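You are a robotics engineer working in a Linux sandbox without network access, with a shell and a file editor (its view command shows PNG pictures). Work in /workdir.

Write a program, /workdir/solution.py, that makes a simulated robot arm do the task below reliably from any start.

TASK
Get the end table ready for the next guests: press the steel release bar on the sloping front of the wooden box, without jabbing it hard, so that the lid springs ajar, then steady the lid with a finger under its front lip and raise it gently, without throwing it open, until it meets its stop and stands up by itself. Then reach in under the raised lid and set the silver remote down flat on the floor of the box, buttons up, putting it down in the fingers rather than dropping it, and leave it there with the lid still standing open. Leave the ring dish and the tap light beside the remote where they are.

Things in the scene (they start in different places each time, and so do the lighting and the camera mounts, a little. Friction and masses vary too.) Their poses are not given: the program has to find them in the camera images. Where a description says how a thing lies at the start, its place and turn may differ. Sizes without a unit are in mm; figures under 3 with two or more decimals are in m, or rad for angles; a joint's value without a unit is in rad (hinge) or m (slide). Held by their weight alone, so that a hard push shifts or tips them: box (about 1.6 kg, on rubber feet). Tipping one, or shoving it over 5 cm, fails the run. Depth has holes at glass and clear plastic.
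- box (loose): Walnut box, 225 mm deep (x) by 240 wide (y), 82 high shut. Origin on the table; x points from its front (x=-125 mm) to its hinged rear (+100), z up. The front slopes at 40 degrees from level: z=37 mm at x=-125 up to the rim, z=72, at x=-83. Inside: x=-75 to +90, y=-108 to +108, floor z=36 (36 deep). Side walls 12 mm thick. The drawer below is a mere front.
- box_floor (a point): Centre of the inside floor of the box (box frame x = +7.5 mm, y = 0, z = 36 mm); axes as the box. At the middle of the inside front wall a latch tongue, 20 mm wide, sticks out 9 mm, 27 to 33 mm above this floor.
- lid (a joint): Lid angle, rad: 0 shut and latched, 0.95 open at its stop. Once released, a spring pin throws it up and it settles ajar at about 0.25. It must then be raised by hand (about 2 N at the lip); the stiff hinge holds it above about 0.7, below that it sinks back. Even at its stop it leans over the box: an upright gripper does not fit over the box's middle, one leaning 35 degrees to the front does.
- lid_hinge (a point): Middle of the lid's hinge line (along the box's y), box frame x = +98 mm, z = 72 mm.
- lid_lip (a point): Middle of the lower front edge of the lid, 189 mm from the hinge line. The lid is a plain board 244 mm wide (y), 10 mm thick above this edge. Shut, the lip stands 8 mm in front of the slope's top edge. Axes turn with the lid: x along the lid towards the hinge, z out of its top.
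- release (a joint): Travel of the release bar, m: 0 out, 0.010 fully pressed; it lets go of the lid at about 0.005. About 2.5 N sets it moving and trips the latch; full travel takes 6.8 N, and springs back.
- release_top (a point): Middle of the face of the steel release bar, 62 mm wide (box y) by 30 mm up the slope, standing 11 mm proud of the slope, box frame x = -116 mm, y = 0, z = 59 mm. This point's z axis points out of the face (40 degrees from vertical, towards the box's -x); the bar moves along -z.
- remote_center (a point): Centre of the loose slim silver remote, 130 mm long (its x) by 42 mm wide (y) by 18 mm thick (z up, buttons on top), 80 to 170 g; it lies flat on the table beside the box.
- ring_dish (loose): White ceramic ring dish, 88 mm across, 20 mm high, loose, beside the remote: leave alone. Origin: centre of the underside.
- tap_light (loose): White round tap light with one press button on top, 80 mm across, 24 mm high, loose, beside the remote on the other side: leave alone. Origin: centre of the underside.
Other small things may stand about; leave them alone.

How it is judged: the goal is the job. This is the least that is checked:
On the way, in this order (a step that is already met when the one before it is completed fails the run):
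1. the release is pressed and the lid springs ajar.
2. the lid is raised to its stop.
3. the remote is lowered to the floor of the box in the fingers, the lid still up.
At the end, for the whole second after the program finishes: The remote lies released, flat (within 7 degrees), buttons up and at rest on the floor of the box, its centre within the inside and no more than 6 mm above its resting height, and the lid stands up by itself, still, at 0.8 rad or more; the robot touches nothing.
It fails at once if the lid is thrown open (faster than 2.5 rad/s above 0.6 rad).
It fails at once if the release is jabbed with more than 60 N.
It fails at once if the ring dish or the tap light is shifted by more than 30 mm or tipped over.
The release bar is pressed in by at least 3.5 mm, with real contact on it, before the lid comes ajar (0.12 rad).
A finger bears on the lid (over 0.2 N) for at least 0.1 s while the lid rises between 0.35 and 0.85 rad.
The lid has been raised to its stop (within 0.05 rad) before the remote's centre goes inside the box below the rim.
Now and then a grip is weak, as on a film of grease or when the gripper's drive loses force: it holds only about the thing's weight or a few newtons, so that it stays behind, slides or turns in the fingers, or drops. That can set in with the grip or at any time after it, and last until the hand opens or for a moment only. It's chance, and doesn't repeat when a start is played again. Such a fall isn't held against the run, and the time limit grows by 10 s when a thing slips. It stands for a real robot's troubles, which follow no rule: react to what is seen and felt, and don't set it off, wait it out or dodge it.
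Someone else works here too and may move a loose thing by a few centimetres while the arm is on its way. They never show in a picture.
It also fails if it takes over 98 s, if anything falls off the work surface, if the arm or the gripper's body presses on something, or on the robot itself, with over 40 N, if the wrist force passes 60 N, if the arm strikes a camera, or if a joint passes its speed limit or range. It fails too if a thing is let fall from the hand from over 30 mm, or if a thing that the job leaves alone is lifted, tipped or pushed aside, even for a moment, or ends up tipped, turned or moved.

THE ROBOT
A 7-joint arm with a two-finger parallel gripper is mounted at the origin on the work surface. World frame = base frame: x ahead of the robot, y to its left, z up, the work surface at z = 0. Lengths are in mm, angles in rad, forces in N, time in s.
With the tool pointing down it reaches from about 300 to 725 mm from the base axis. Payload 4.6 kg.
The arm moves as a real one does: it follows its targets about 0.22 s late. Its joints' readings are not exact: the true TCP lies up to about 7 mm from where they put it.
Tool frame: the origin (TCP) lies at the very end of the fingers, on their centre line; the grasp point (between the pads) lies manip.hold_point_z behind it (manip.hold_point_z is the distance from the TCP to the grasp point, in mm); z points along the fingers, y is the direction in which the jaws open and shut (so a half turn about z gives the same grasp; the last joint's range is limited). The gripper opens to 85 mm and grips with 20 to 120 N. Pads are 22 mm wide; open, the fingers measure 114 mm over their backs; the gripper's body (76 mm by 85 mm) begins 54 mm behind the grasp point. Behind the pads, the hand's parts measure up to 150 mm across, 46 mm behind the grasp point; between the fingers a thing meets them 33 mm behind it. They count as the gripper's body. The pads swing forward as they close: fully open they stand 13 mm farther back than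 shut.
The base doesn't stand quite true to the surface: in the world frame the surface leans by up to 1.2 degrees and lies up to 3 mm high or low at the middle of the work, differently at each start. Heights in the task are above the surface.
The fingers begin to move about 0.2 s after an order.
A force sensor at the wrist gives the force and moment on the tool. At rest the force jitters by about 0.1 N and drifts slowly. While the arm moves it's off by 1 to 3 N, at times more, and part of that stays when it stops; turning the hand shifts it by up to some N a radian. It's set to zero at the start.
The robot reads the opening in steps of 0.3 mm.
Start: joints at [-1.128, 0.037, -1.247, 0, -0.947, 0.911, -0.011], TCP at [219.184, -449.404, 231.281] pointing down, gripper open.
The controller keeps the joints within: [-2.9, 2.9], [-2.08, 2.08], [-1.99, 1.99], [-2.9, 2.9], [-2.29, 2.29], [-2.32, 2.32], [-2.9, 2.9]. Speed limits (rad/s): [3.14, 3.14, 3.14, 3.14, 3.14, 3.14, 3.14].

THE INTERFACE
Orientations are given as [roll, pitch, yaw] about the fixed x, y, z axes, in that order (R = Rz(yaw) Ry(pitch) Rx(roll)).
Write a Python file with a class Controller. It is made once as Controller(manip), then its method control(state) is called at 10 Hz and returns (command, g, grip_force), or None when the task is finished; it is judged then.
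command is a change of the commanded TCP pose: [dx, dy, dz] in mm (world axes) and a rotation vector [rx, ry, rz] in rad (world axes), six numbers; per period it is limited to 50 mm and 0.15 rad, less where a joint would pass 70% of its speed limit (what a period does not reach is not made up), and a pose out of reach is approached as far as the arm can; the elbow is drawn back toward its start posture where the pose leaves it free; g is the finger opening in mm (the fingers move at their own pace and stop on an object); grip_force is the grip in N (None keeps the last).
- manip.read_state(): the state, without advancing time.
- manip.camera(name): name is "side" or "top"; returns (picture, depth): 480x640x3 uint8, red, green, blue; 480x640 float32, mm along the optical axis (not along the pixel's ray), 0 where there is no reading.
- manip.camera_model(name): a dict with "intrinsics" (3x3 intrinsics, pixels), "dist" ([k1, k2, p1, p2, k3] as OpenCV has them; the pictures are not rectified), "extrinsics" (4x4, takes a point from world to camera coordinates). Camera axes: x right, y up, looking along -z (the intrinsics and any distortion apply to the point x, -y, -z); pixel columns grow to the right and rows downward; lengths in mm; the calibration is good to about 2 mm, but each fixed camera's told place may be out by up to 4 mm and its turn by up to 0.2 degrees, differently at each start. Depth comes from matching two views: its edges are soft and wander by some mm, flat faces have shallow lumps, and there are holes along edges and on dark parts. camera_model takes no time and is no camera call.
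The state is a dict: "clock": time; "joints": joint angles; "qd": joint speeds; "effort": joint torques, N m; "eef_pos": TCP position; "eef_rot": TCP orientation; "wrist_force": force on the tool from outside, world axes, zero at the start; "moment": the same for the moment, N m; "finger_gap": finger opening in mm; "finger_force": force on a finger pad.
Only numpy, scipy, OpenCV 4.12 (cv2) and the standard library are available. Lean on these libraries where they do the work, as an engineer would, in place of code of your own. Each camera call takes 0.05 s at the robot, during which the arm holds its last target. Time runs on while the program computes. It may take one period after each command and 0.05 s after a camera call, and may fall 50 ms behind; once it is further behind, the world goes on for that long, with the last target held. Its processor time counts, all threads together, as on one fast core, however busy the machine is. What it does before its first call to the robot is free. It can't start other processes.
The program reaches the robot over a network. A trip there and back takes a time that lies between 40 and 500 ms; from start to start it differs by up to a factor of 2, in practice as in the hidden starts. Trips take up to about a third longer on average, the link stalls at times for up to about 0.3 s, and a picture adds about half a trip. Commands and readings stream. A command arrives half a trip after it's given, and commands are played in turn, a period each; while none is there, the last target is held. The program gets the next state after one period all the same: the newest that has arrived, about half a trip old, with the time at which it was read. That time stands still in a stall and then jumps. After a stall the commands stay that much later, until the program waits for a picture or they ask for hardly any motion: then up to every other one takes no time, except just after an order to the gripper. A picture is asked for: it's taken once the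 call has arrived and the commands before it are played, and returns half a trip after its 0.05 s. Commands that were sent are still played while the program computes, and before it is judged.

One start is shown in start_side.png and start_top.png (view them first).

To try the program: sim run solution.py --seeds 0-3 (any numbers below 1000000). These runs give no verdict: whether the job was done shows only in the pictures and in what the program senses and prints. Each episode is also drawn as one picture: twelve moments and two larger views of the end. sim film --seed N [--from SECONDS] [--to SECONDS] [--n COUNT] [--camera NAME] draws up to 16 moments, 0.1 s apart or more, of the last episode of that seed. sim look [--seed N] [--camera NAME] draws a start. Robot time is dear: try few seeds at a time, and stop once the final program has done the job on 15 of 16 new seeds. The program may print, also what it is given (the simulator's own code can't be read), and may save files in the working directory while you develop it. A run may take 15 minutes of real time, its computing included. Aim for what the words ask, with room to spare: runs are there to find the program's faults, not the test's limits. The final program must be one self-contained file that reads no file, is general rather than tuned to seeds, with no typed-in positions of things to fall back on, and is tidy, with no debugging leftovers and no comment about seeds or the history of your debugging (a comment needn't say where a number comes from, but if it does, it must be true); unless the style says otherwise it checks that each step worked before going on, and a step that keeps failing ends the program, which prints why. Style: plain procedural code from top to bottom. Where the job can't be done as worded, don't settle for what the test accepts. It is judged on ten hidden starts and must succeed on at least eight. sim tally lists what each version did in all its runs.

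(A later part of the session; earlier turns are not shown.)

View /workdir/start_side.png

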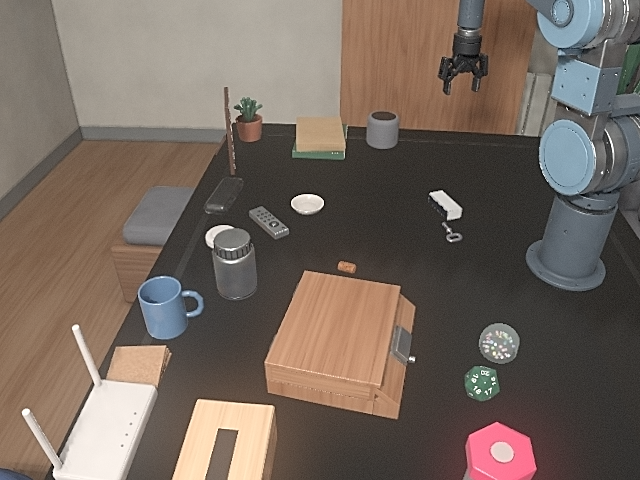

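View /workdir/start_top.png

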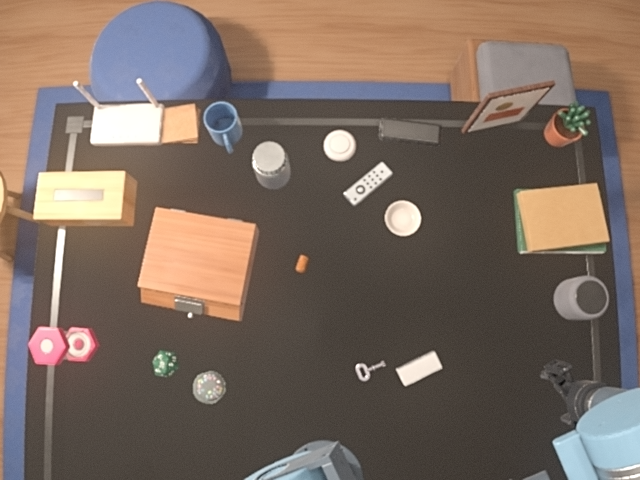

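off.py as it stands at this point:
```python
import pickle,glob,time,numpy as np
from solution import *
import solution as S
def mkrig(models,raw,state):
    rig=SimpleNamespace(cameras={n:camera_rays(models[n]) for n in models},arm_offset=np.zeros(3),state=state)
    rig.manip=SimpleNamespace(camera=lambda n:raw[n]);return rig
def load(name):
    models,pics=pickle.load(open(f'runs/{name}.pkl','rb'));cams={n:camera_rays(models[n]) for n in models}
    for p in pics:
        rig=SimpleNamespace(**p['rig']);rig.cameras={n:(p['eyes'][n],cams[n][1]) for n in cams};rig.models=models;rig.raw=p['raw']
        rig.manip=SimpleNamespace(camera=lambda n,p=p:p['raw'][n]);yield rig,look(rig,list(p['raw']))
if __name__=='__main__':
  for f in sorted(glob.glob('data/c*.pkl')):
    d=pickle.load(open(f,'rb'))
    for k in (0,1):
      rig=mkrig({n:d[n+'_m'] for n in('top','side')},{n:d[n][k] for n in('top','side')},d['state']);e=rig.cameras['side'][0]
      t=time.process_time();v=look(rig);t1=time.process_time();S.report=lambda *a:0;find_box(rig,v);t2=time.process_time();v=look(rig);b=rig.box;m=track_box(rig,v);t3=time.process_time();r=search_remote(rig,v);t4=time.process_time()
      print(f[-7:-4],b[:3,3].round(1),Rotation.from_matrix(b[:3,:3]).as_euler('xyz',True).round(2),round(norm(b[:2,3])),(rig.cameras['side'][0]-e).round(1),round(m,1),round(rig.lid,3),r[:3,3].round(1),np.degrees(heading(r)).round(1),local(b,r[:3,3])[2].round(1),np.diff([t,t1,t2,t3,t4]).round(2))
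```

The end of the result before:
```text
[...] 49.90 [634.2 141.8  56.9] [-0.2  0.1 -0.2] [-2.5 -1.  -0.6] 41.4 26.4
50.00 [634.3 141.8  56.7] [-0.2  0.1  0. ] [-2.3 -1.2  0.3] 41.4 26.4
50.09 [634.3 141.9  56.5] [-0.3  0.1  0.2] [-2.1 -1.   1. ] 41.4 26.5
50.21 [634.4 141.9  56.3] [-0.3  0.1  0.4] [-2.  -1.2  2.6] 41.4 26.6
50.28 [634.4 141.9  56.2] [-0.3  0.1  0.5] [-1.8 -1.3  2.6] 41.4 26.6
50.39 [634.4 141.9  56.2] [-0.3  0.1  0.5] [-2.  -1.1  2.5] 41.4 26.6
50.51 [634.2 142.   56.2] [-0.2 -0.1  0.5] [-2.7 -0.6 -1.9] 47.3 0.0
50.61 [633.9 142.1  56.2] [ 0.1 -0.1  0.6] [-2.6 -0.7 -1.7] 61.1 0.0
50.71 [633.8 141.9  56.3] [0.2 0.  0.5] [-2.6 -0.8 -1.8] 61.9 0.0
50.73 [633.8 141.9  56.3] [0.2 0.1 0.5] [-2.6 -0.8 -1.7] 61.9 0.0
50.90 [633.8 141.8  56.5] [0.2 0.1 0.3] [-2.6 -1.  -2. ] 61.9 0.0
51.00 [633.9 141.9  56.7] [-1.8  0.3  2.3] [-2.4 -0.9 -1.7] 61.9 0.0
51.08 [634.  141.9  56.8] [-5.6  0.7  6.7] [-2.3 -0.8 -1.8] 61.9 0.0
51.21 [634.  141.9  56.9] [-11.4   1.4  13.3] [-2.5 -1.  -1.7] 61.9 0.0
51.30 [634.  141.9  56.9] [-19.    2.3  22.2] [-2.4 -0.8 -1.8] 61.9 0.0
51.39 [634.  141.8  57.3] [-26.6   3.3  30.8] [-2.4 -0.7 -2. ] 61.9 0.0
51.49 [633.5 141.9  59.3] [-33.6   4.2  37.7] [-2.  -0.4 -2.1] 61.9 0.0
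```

```bash
cd /workdir; cat > vh.py <<'E'
from off import *
import sys
rows=[]
for name,k in zip(sys.argv[1::2],sys.argv[2::2]):
    rig,views=list(load(name))[int(k)]
    track_box(rig,views);track_hand(rig,views)
    ref=tool_pose(rig)@inv(GRASP);row=[]
    a=np.full((480,480,3),255,np.uint8);b=a.copy();Sx=2.6
    for im,h in((a,9),(b,21)): cv2.rectangle(im,(int(240-65*Sx),int(240-h*Sx)),(int(240+65*Sx),int(240+h*Sx)),(0,160,0))
    for n,c in(('top',(0,0,255)),('side',(255,0,0))):
        v=views[n];P=around(v,v.silver,ref[:3,3],100);f=off_the_arm(rig,v,P);L=local(ref,P)
        for l,ff in zip(L,f):
            cc=c if ff else (190,190,190)
            cv2.circle(a,(int(240+Sx*l[0]),int(240-Sx*l[2])),1,cc,-1);cv2.circle(b,(int(240+Sx*l[0]),int(240-Sx*l[1])),1,cc,-1)
        d=ref[:3,3]-v.eye;i=np.unravel_index(((v.rays@d)/norm(v.rays,axis=2)).argmax(),(480,640))
        row.append(cv2.resize(cv2.getRectSubPix(rig.raw[n][0][...,::-1].copy(),(120,120),(int(i[1]),int(i[0]))),(480,480),interpolation=cv2.INTER_CUBIC))
    rows.append(np.hstack(row+[a,b]))
cv2.imwrite('pics/g.png',np.vstack(rows))
E
python3 vh.py 06f31 -2 930d1 -2
cat > tl.py <<'E'
from off import *
import sys
for name in sys.argv[1:]:
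  log,txt=pickle.load(open(f'runs/{name}.log','rb'));L=list(load(name));box=L[3][0].box
  t0=[t for t,x in txt if 'pressed' in x][0];t1=[t for t,x in txt if 'stands' in x][0];f0=None
  print([r.arm_offset.round(1) for r,_ in L])
  for st,tg,off in log[::2]:
    if t0+1.5<st['clock']<t1:
        T=inv(box)@frame(*(st['eef_pos']+off),*st['eef_rot'])
        if f0 is None:f0=st['wrist_force']
        A=np.linspace(0,1.1,500);lip=local(T,np.array([lid_frame(a)[:3,3] for a in A]));i=np.abs(lip[:,0]-11).argmin()
        print('%.1f a=%.3f depth %.1f'%(st['clock'],A[i],-lip[i,2]),((st['wrist_force']-f0)@(box@T)[:3,:3]).round(1),'%.1f'%st['finger_force'])
E
python3 tl.py 06f31 930d1
```

View /workdir/pics/g.png

```text
[array([0., 0., 0.]), array([0., 0., 0.]), array([ 1.2, -1.9, -1.6]), array([ 0.1, -1.6, -0.4]), array([ 0.1, -1.6, -0.4]), array([ 0.1, -1.6, -0.4]), array([ 0.1, -1.6, -0.4]), array([ 2.6,  3.7, -1.4]), array([ 2. , -0.4, -4.1])]
14.4 a=0.115 depth -24.2 [0. 0. 0.] 0.0
14.7 a=0.187 depth -9.4 [ 0.5  0.5 -0.8] 0.0
14.9 a=0.190 depth 4.4 [ 0.3  0.7 -0.2] 0.0
15.0 a=0.187 depth 13.1 [ 0.5  0.5 -0.4] 0.0
15.3 a=0.187 depth 16.5 [ 0.7  0.5 -0.4] 0.0
15.5 a=0.190 depth 17.2 [ 1.1  0.2 -0.4] 0.0
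15.7 a=0.194 depth 17.7 [0.9 0.7 0. ] 0.0
15.9 a=0.216 depth 19.9 [0.5 0.2 0.1] 0.0
16.1 a=0.256 depth 21.5 [-4.3  0.2 -4. ] 3.1
16.2 a=0.306 depth 22.0 [-3.9  0.6 -4.1] 3.2
16.4 a=0.346 depth 22.1 [-4.1  1.  -5.2] 3.2
16.6 a=0.410 depth 22.1 [-3.5  1.  -5.4] 3.3
16.8 a=0.454 depth 22.1 [-3.3  2.  -5.3] 3.2
17.1 a=0.509 depth 22.1 [-2.6  2.2 -5.9] 3.4
17.2 a=0.562 depth 21.9 [-2.9  0.2 -7.2] 3.6
17.4 a=0.611 depth 21.9 [-3.   0.7 -7.2] 3.7
17.6 a=0.659 depth 21.9 [-2.5  0.2 -7.9] 3.8
17.8 a=0.714 depth 21.9 [-1.5  0.6 -9.2] 4.0
18.1 a=0.772 depth 21.8 [ -1.1   1.3 -10.3] 4.2
18.2 a=0.813 depth 21.7 [ -0.7   2.1 -11.7] 4.4
18.4 a=0.833 depth 21.4 [-0.   2.9 -7. ] 2.8
19.3 a=0.846 depth 21.2 [-0.3  3.1 -7. ] 2.7
19.5 a=0.849 depth 21.2 [-0.5  2.5 -7. ] 2.8
19.7 a=0.851 depth 21.2 [-0.4  2.8 -8.1] 3.1
19.9 a=0.858 depth 21.2 [-0.   3.2 -9.6] 3.6
20.1 a=0.864 depth 21.2 [  0.    3.3 -10.8] 3.9
20.3 a=0.871 depth 21.2 [  0.5   3.6 -11.9] 4.2
20.5 a=0.875 depth 21.4 [-0.2  2.2 -7.2] 2.8
20.7 a=0.884 depth 21.3 [ 0.2  2.  -6.8] 2.7
20.9 a=0.888 depth 21.4 [-0.3  1.7 -6.4] 2.5
21.1 a=0.895 depth 21.4 [ 0.1  1.7 -6.8] 2.6
21.3 a=0.899 depth 21.6 [-3.3  0.8 -6.2] 3.5
21.5 a=0.904 depth 21.8 [-5.4  0.3 -2.3] 2.8
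21.7 a=0.908 depth 21.9 [-5.2  0.2 -2. ] 2.7
21.9 a=0.906 depth 22.0 [-0.3  0.5 -1.8] 1.0
22.1 a=0.884 depth 22.7 [ 1.2  0.6 -0.2] 0.0
22.1 a=0.873 depth 22.5 [0.5 0.2 0.1] 0.0
22.5 a=0.844 depth 6.3 [ 0.9  0.3 -0.4] 0.0
22.7 a=0.840 depth -2.6 [ 1.2  0.5 -0.4] 0.0
22.9 a=0.833 depth -17.9 [ 1.1 -0.5 -0. ] 0.0
23.1 a=0.829 depth -29.1 [ 1.1  0.6 -0.8] 0.0
23.3 a=0.827 depth -34.4 [ 0.9  0.  -0.3] 0.0
[array([0., 0., 0.]), array([0., 0., 0.]), array([-1.5,  9. , -7.7]), array([-1. ,  8.1, -7.7]), array([-1. ,  8.1, -7.7]), array([-1. ,  8.1, -7.7]), array([-1. ,  8.1, -7.7]), array([-1. ,  8.1, -7.7]), array([-1. ,  8.1, -7.7]), array([-5.1,  3.5, -8.2]), array([ -2.1,   8. , -10.3])]
13.5 a=0.179 depth 1.9 [0. 0. 0.] 0.0
13.7 a=0.181 depth 12.3 [-0.5  0.2  0.5] 0.0
13.9 a=0.181 depth 16.2 [ 0.  -0.1  0.3] 0.0
14.1 a=0.181 depth 16.9 [0.  0.1 0.1] 0.0
14.3 a=0.183 depth 17.3 [-0.   0.1  0.1] 0.0
14.5 a=0.201 depth 19.3 [-0.2 -0.2  0.3] 0.0
14.7 a=0.242 depth 21.4 [-1.9  0.5  1.1] 1.1
14.9 a=0.289 depth 21.9 [-4.1 -0.5 -3.9] 2.2
15.1 a=0.344 depth 21.9 [-4.7  0.3 -4.5] 2.8
15.3 a=0.397 depth 22.0 [-4.8 -0.5 -4. ] 2.8
15.5 a=0.452 depth 22.0 [-3.1 -0.3 -2.7] 2.2
15.7 a=0.503 depth 22.0 [-4.4  0.4 -4.9] 2.6
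15.9 a=0.551 depth 21.9 [-3.8 -0.2 -5.4] 2.9
16.1 a=0.602 depth 21.8 [-3.9  2.8 -5.9] 2.9
16.3 a=0.646 depth 21.8 [-3.3  1.3 -6.2] 3.4
16.5 a=0.705 depth 21.7 [-3.2  1.2 -7.5] 3.8
16.7 a=0.758 depth 21.7 [-2.4  0.6 -8.2] 4.3
16.9 a=0.807 depth 21.6 [-1.6  0.5 -9.1] 4.8
17.1 a=0.835 depth 21.3 [-1.5 -1.1 -7.5] 3.9
17.8 a=0.846 depth 21.1 [-1.4 -1.2 -5.2] 2.8
18.0 a=0.849 depth 21.1 [-1.5 -0.8 -5.7] 2.9
18.2 a=0.853 depth 21.1 [-1.3 -1.  -7.1] 3.7
18.4 a=0.860 depth 21.0 [-0.8 -1.3 -9. ] 4.6
18.6 a=0.866 depth 21.0 [ -0.8  -1.8 -10.5] 5.4
18.8 a=0.873 depth 21.0 [ -0.6  -2.  -12.3] 6.2
19.0 a=0.880 depth 21.0 [ -0.2  -2.1 -13.4] 6.8
19.2 a=0.886 depth 21.0 [ -0.6  -1.5 -10.6] 5.3
19.4 a=0.893 depth 21.0 [ -0.3  -1.5 -11.4] 5.9
19.6 a=0.899 depth 21.0 [ -0.1  -1.6 -11.5] 6.0
19.8 a=0.906 depth 21.0 [ -0.2  -1.3 -11.6] 6.1
20.0 a=0.910 depth 21.0 [  0.   -1.7 -12.3] 6.2
20.2 a=0.919 depth 20.9 [  0.2  -1.9 -12.6] 6.3
20.4 a=0.926 depth 20.9 [  0.6  -1.6 -12.5] 6.4
20.6 a=0.928 depth 21.1 [-2.5 -0.6 -7.9] 4.1
20.8 a=0.932 depth 21.4 [-4.1  0.3 -5.3] 2.7
21.0 a=0.937 depth 21.3 [-3.3  0.1 -5.2] 2.8
21.2 a=0.937 depth 21.4 [ 1.2  0.4 -6.6] 3.5
21.4 a=0.913 depth 21.6 [ 1.2 -1.4 -4.6] 2.5
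21.6 a=0.884 depth 13.6 [-0.3  0.2  0.3] 0.0
21.8 a=0.873 depth -1.5 [0.2 0.4 0.6] 0.0
22.0 a=0.864 depth -18.3 [-0.1  0.3 -0.1] 0.0
22.2 a=0.860 depth -29.9 [ 0.  -0.2  0.2] 0.0
```

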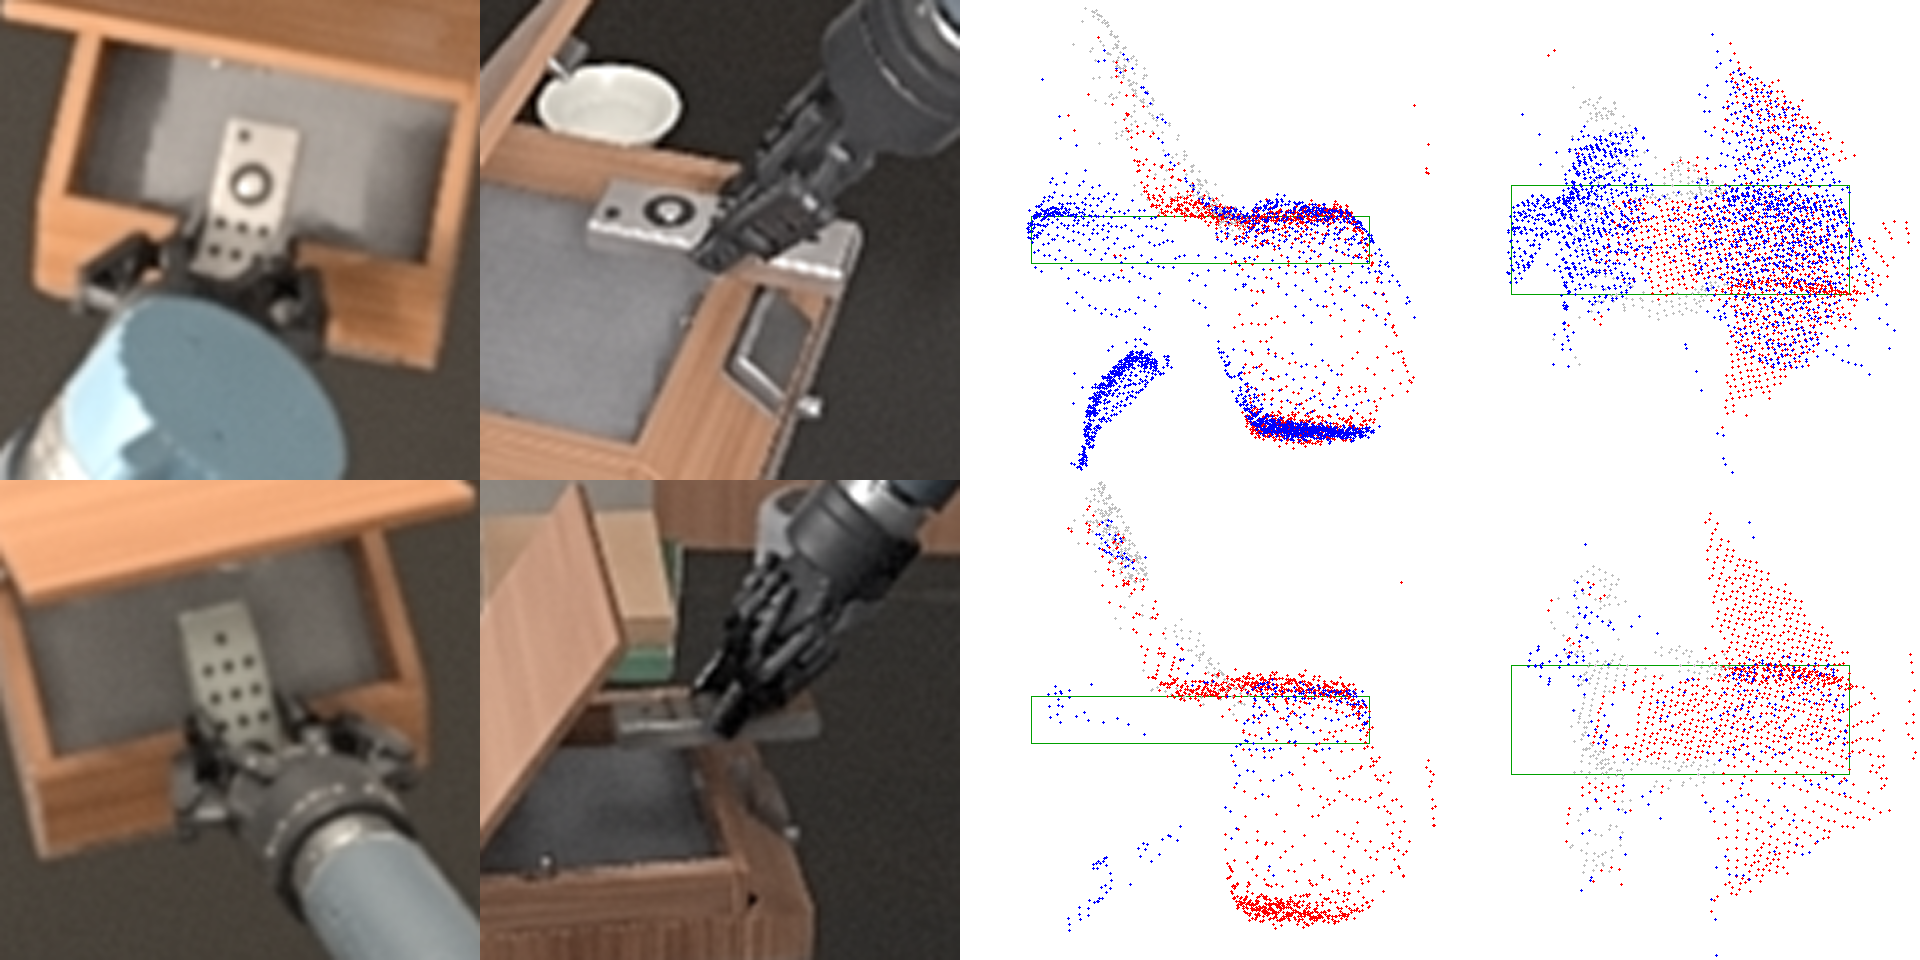

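```bash
cd /workdir; cat > vi.py <<'E'
from off import *
import sys
rows=[]
for name,k in zip(sys.argv[1::2],sys.argv[2::2]):
    rig,views=list(load(name))[int(k)]
    ref=rig.box@frame(0,0,110) if int(k)<0 and int(k)!=-3 else tool_pose(rig);row=[]
    for n in views:
        v=views[n]
        d=ref[:3,3]-v.eye;i=np.unravel_index(((v.rays@d)/norm(v.rays,axis=2)).argmax(),(480,640))
        im=cv2.applyColorMap(np.clip((local(rig.box,v.points)[...,2]+5)*2,0,255).astype(np.uint8),cv2.COLORMAP_TURBO);im[~v.seen]=0
        for x in (rig.raw[n][0][...,::-1].copy(),im):
            row.append(cv2.resize(cv2.getRectSubPix(x,(160,160),(int(i[1]),int(i[0]))),(480,480),interpolation=cv2.INTER_CUBIC))
    while len(row)<4: row.append(row[0]*0)
    rows.append(np.hstack(row))
cv2.imwrite('pics/g.png',np.vstack(rows))
E
python3 vi.py 06f31 -3 06f31 -1 930d1 -3 930d1 -1
```

View /workdir/pics/g.png

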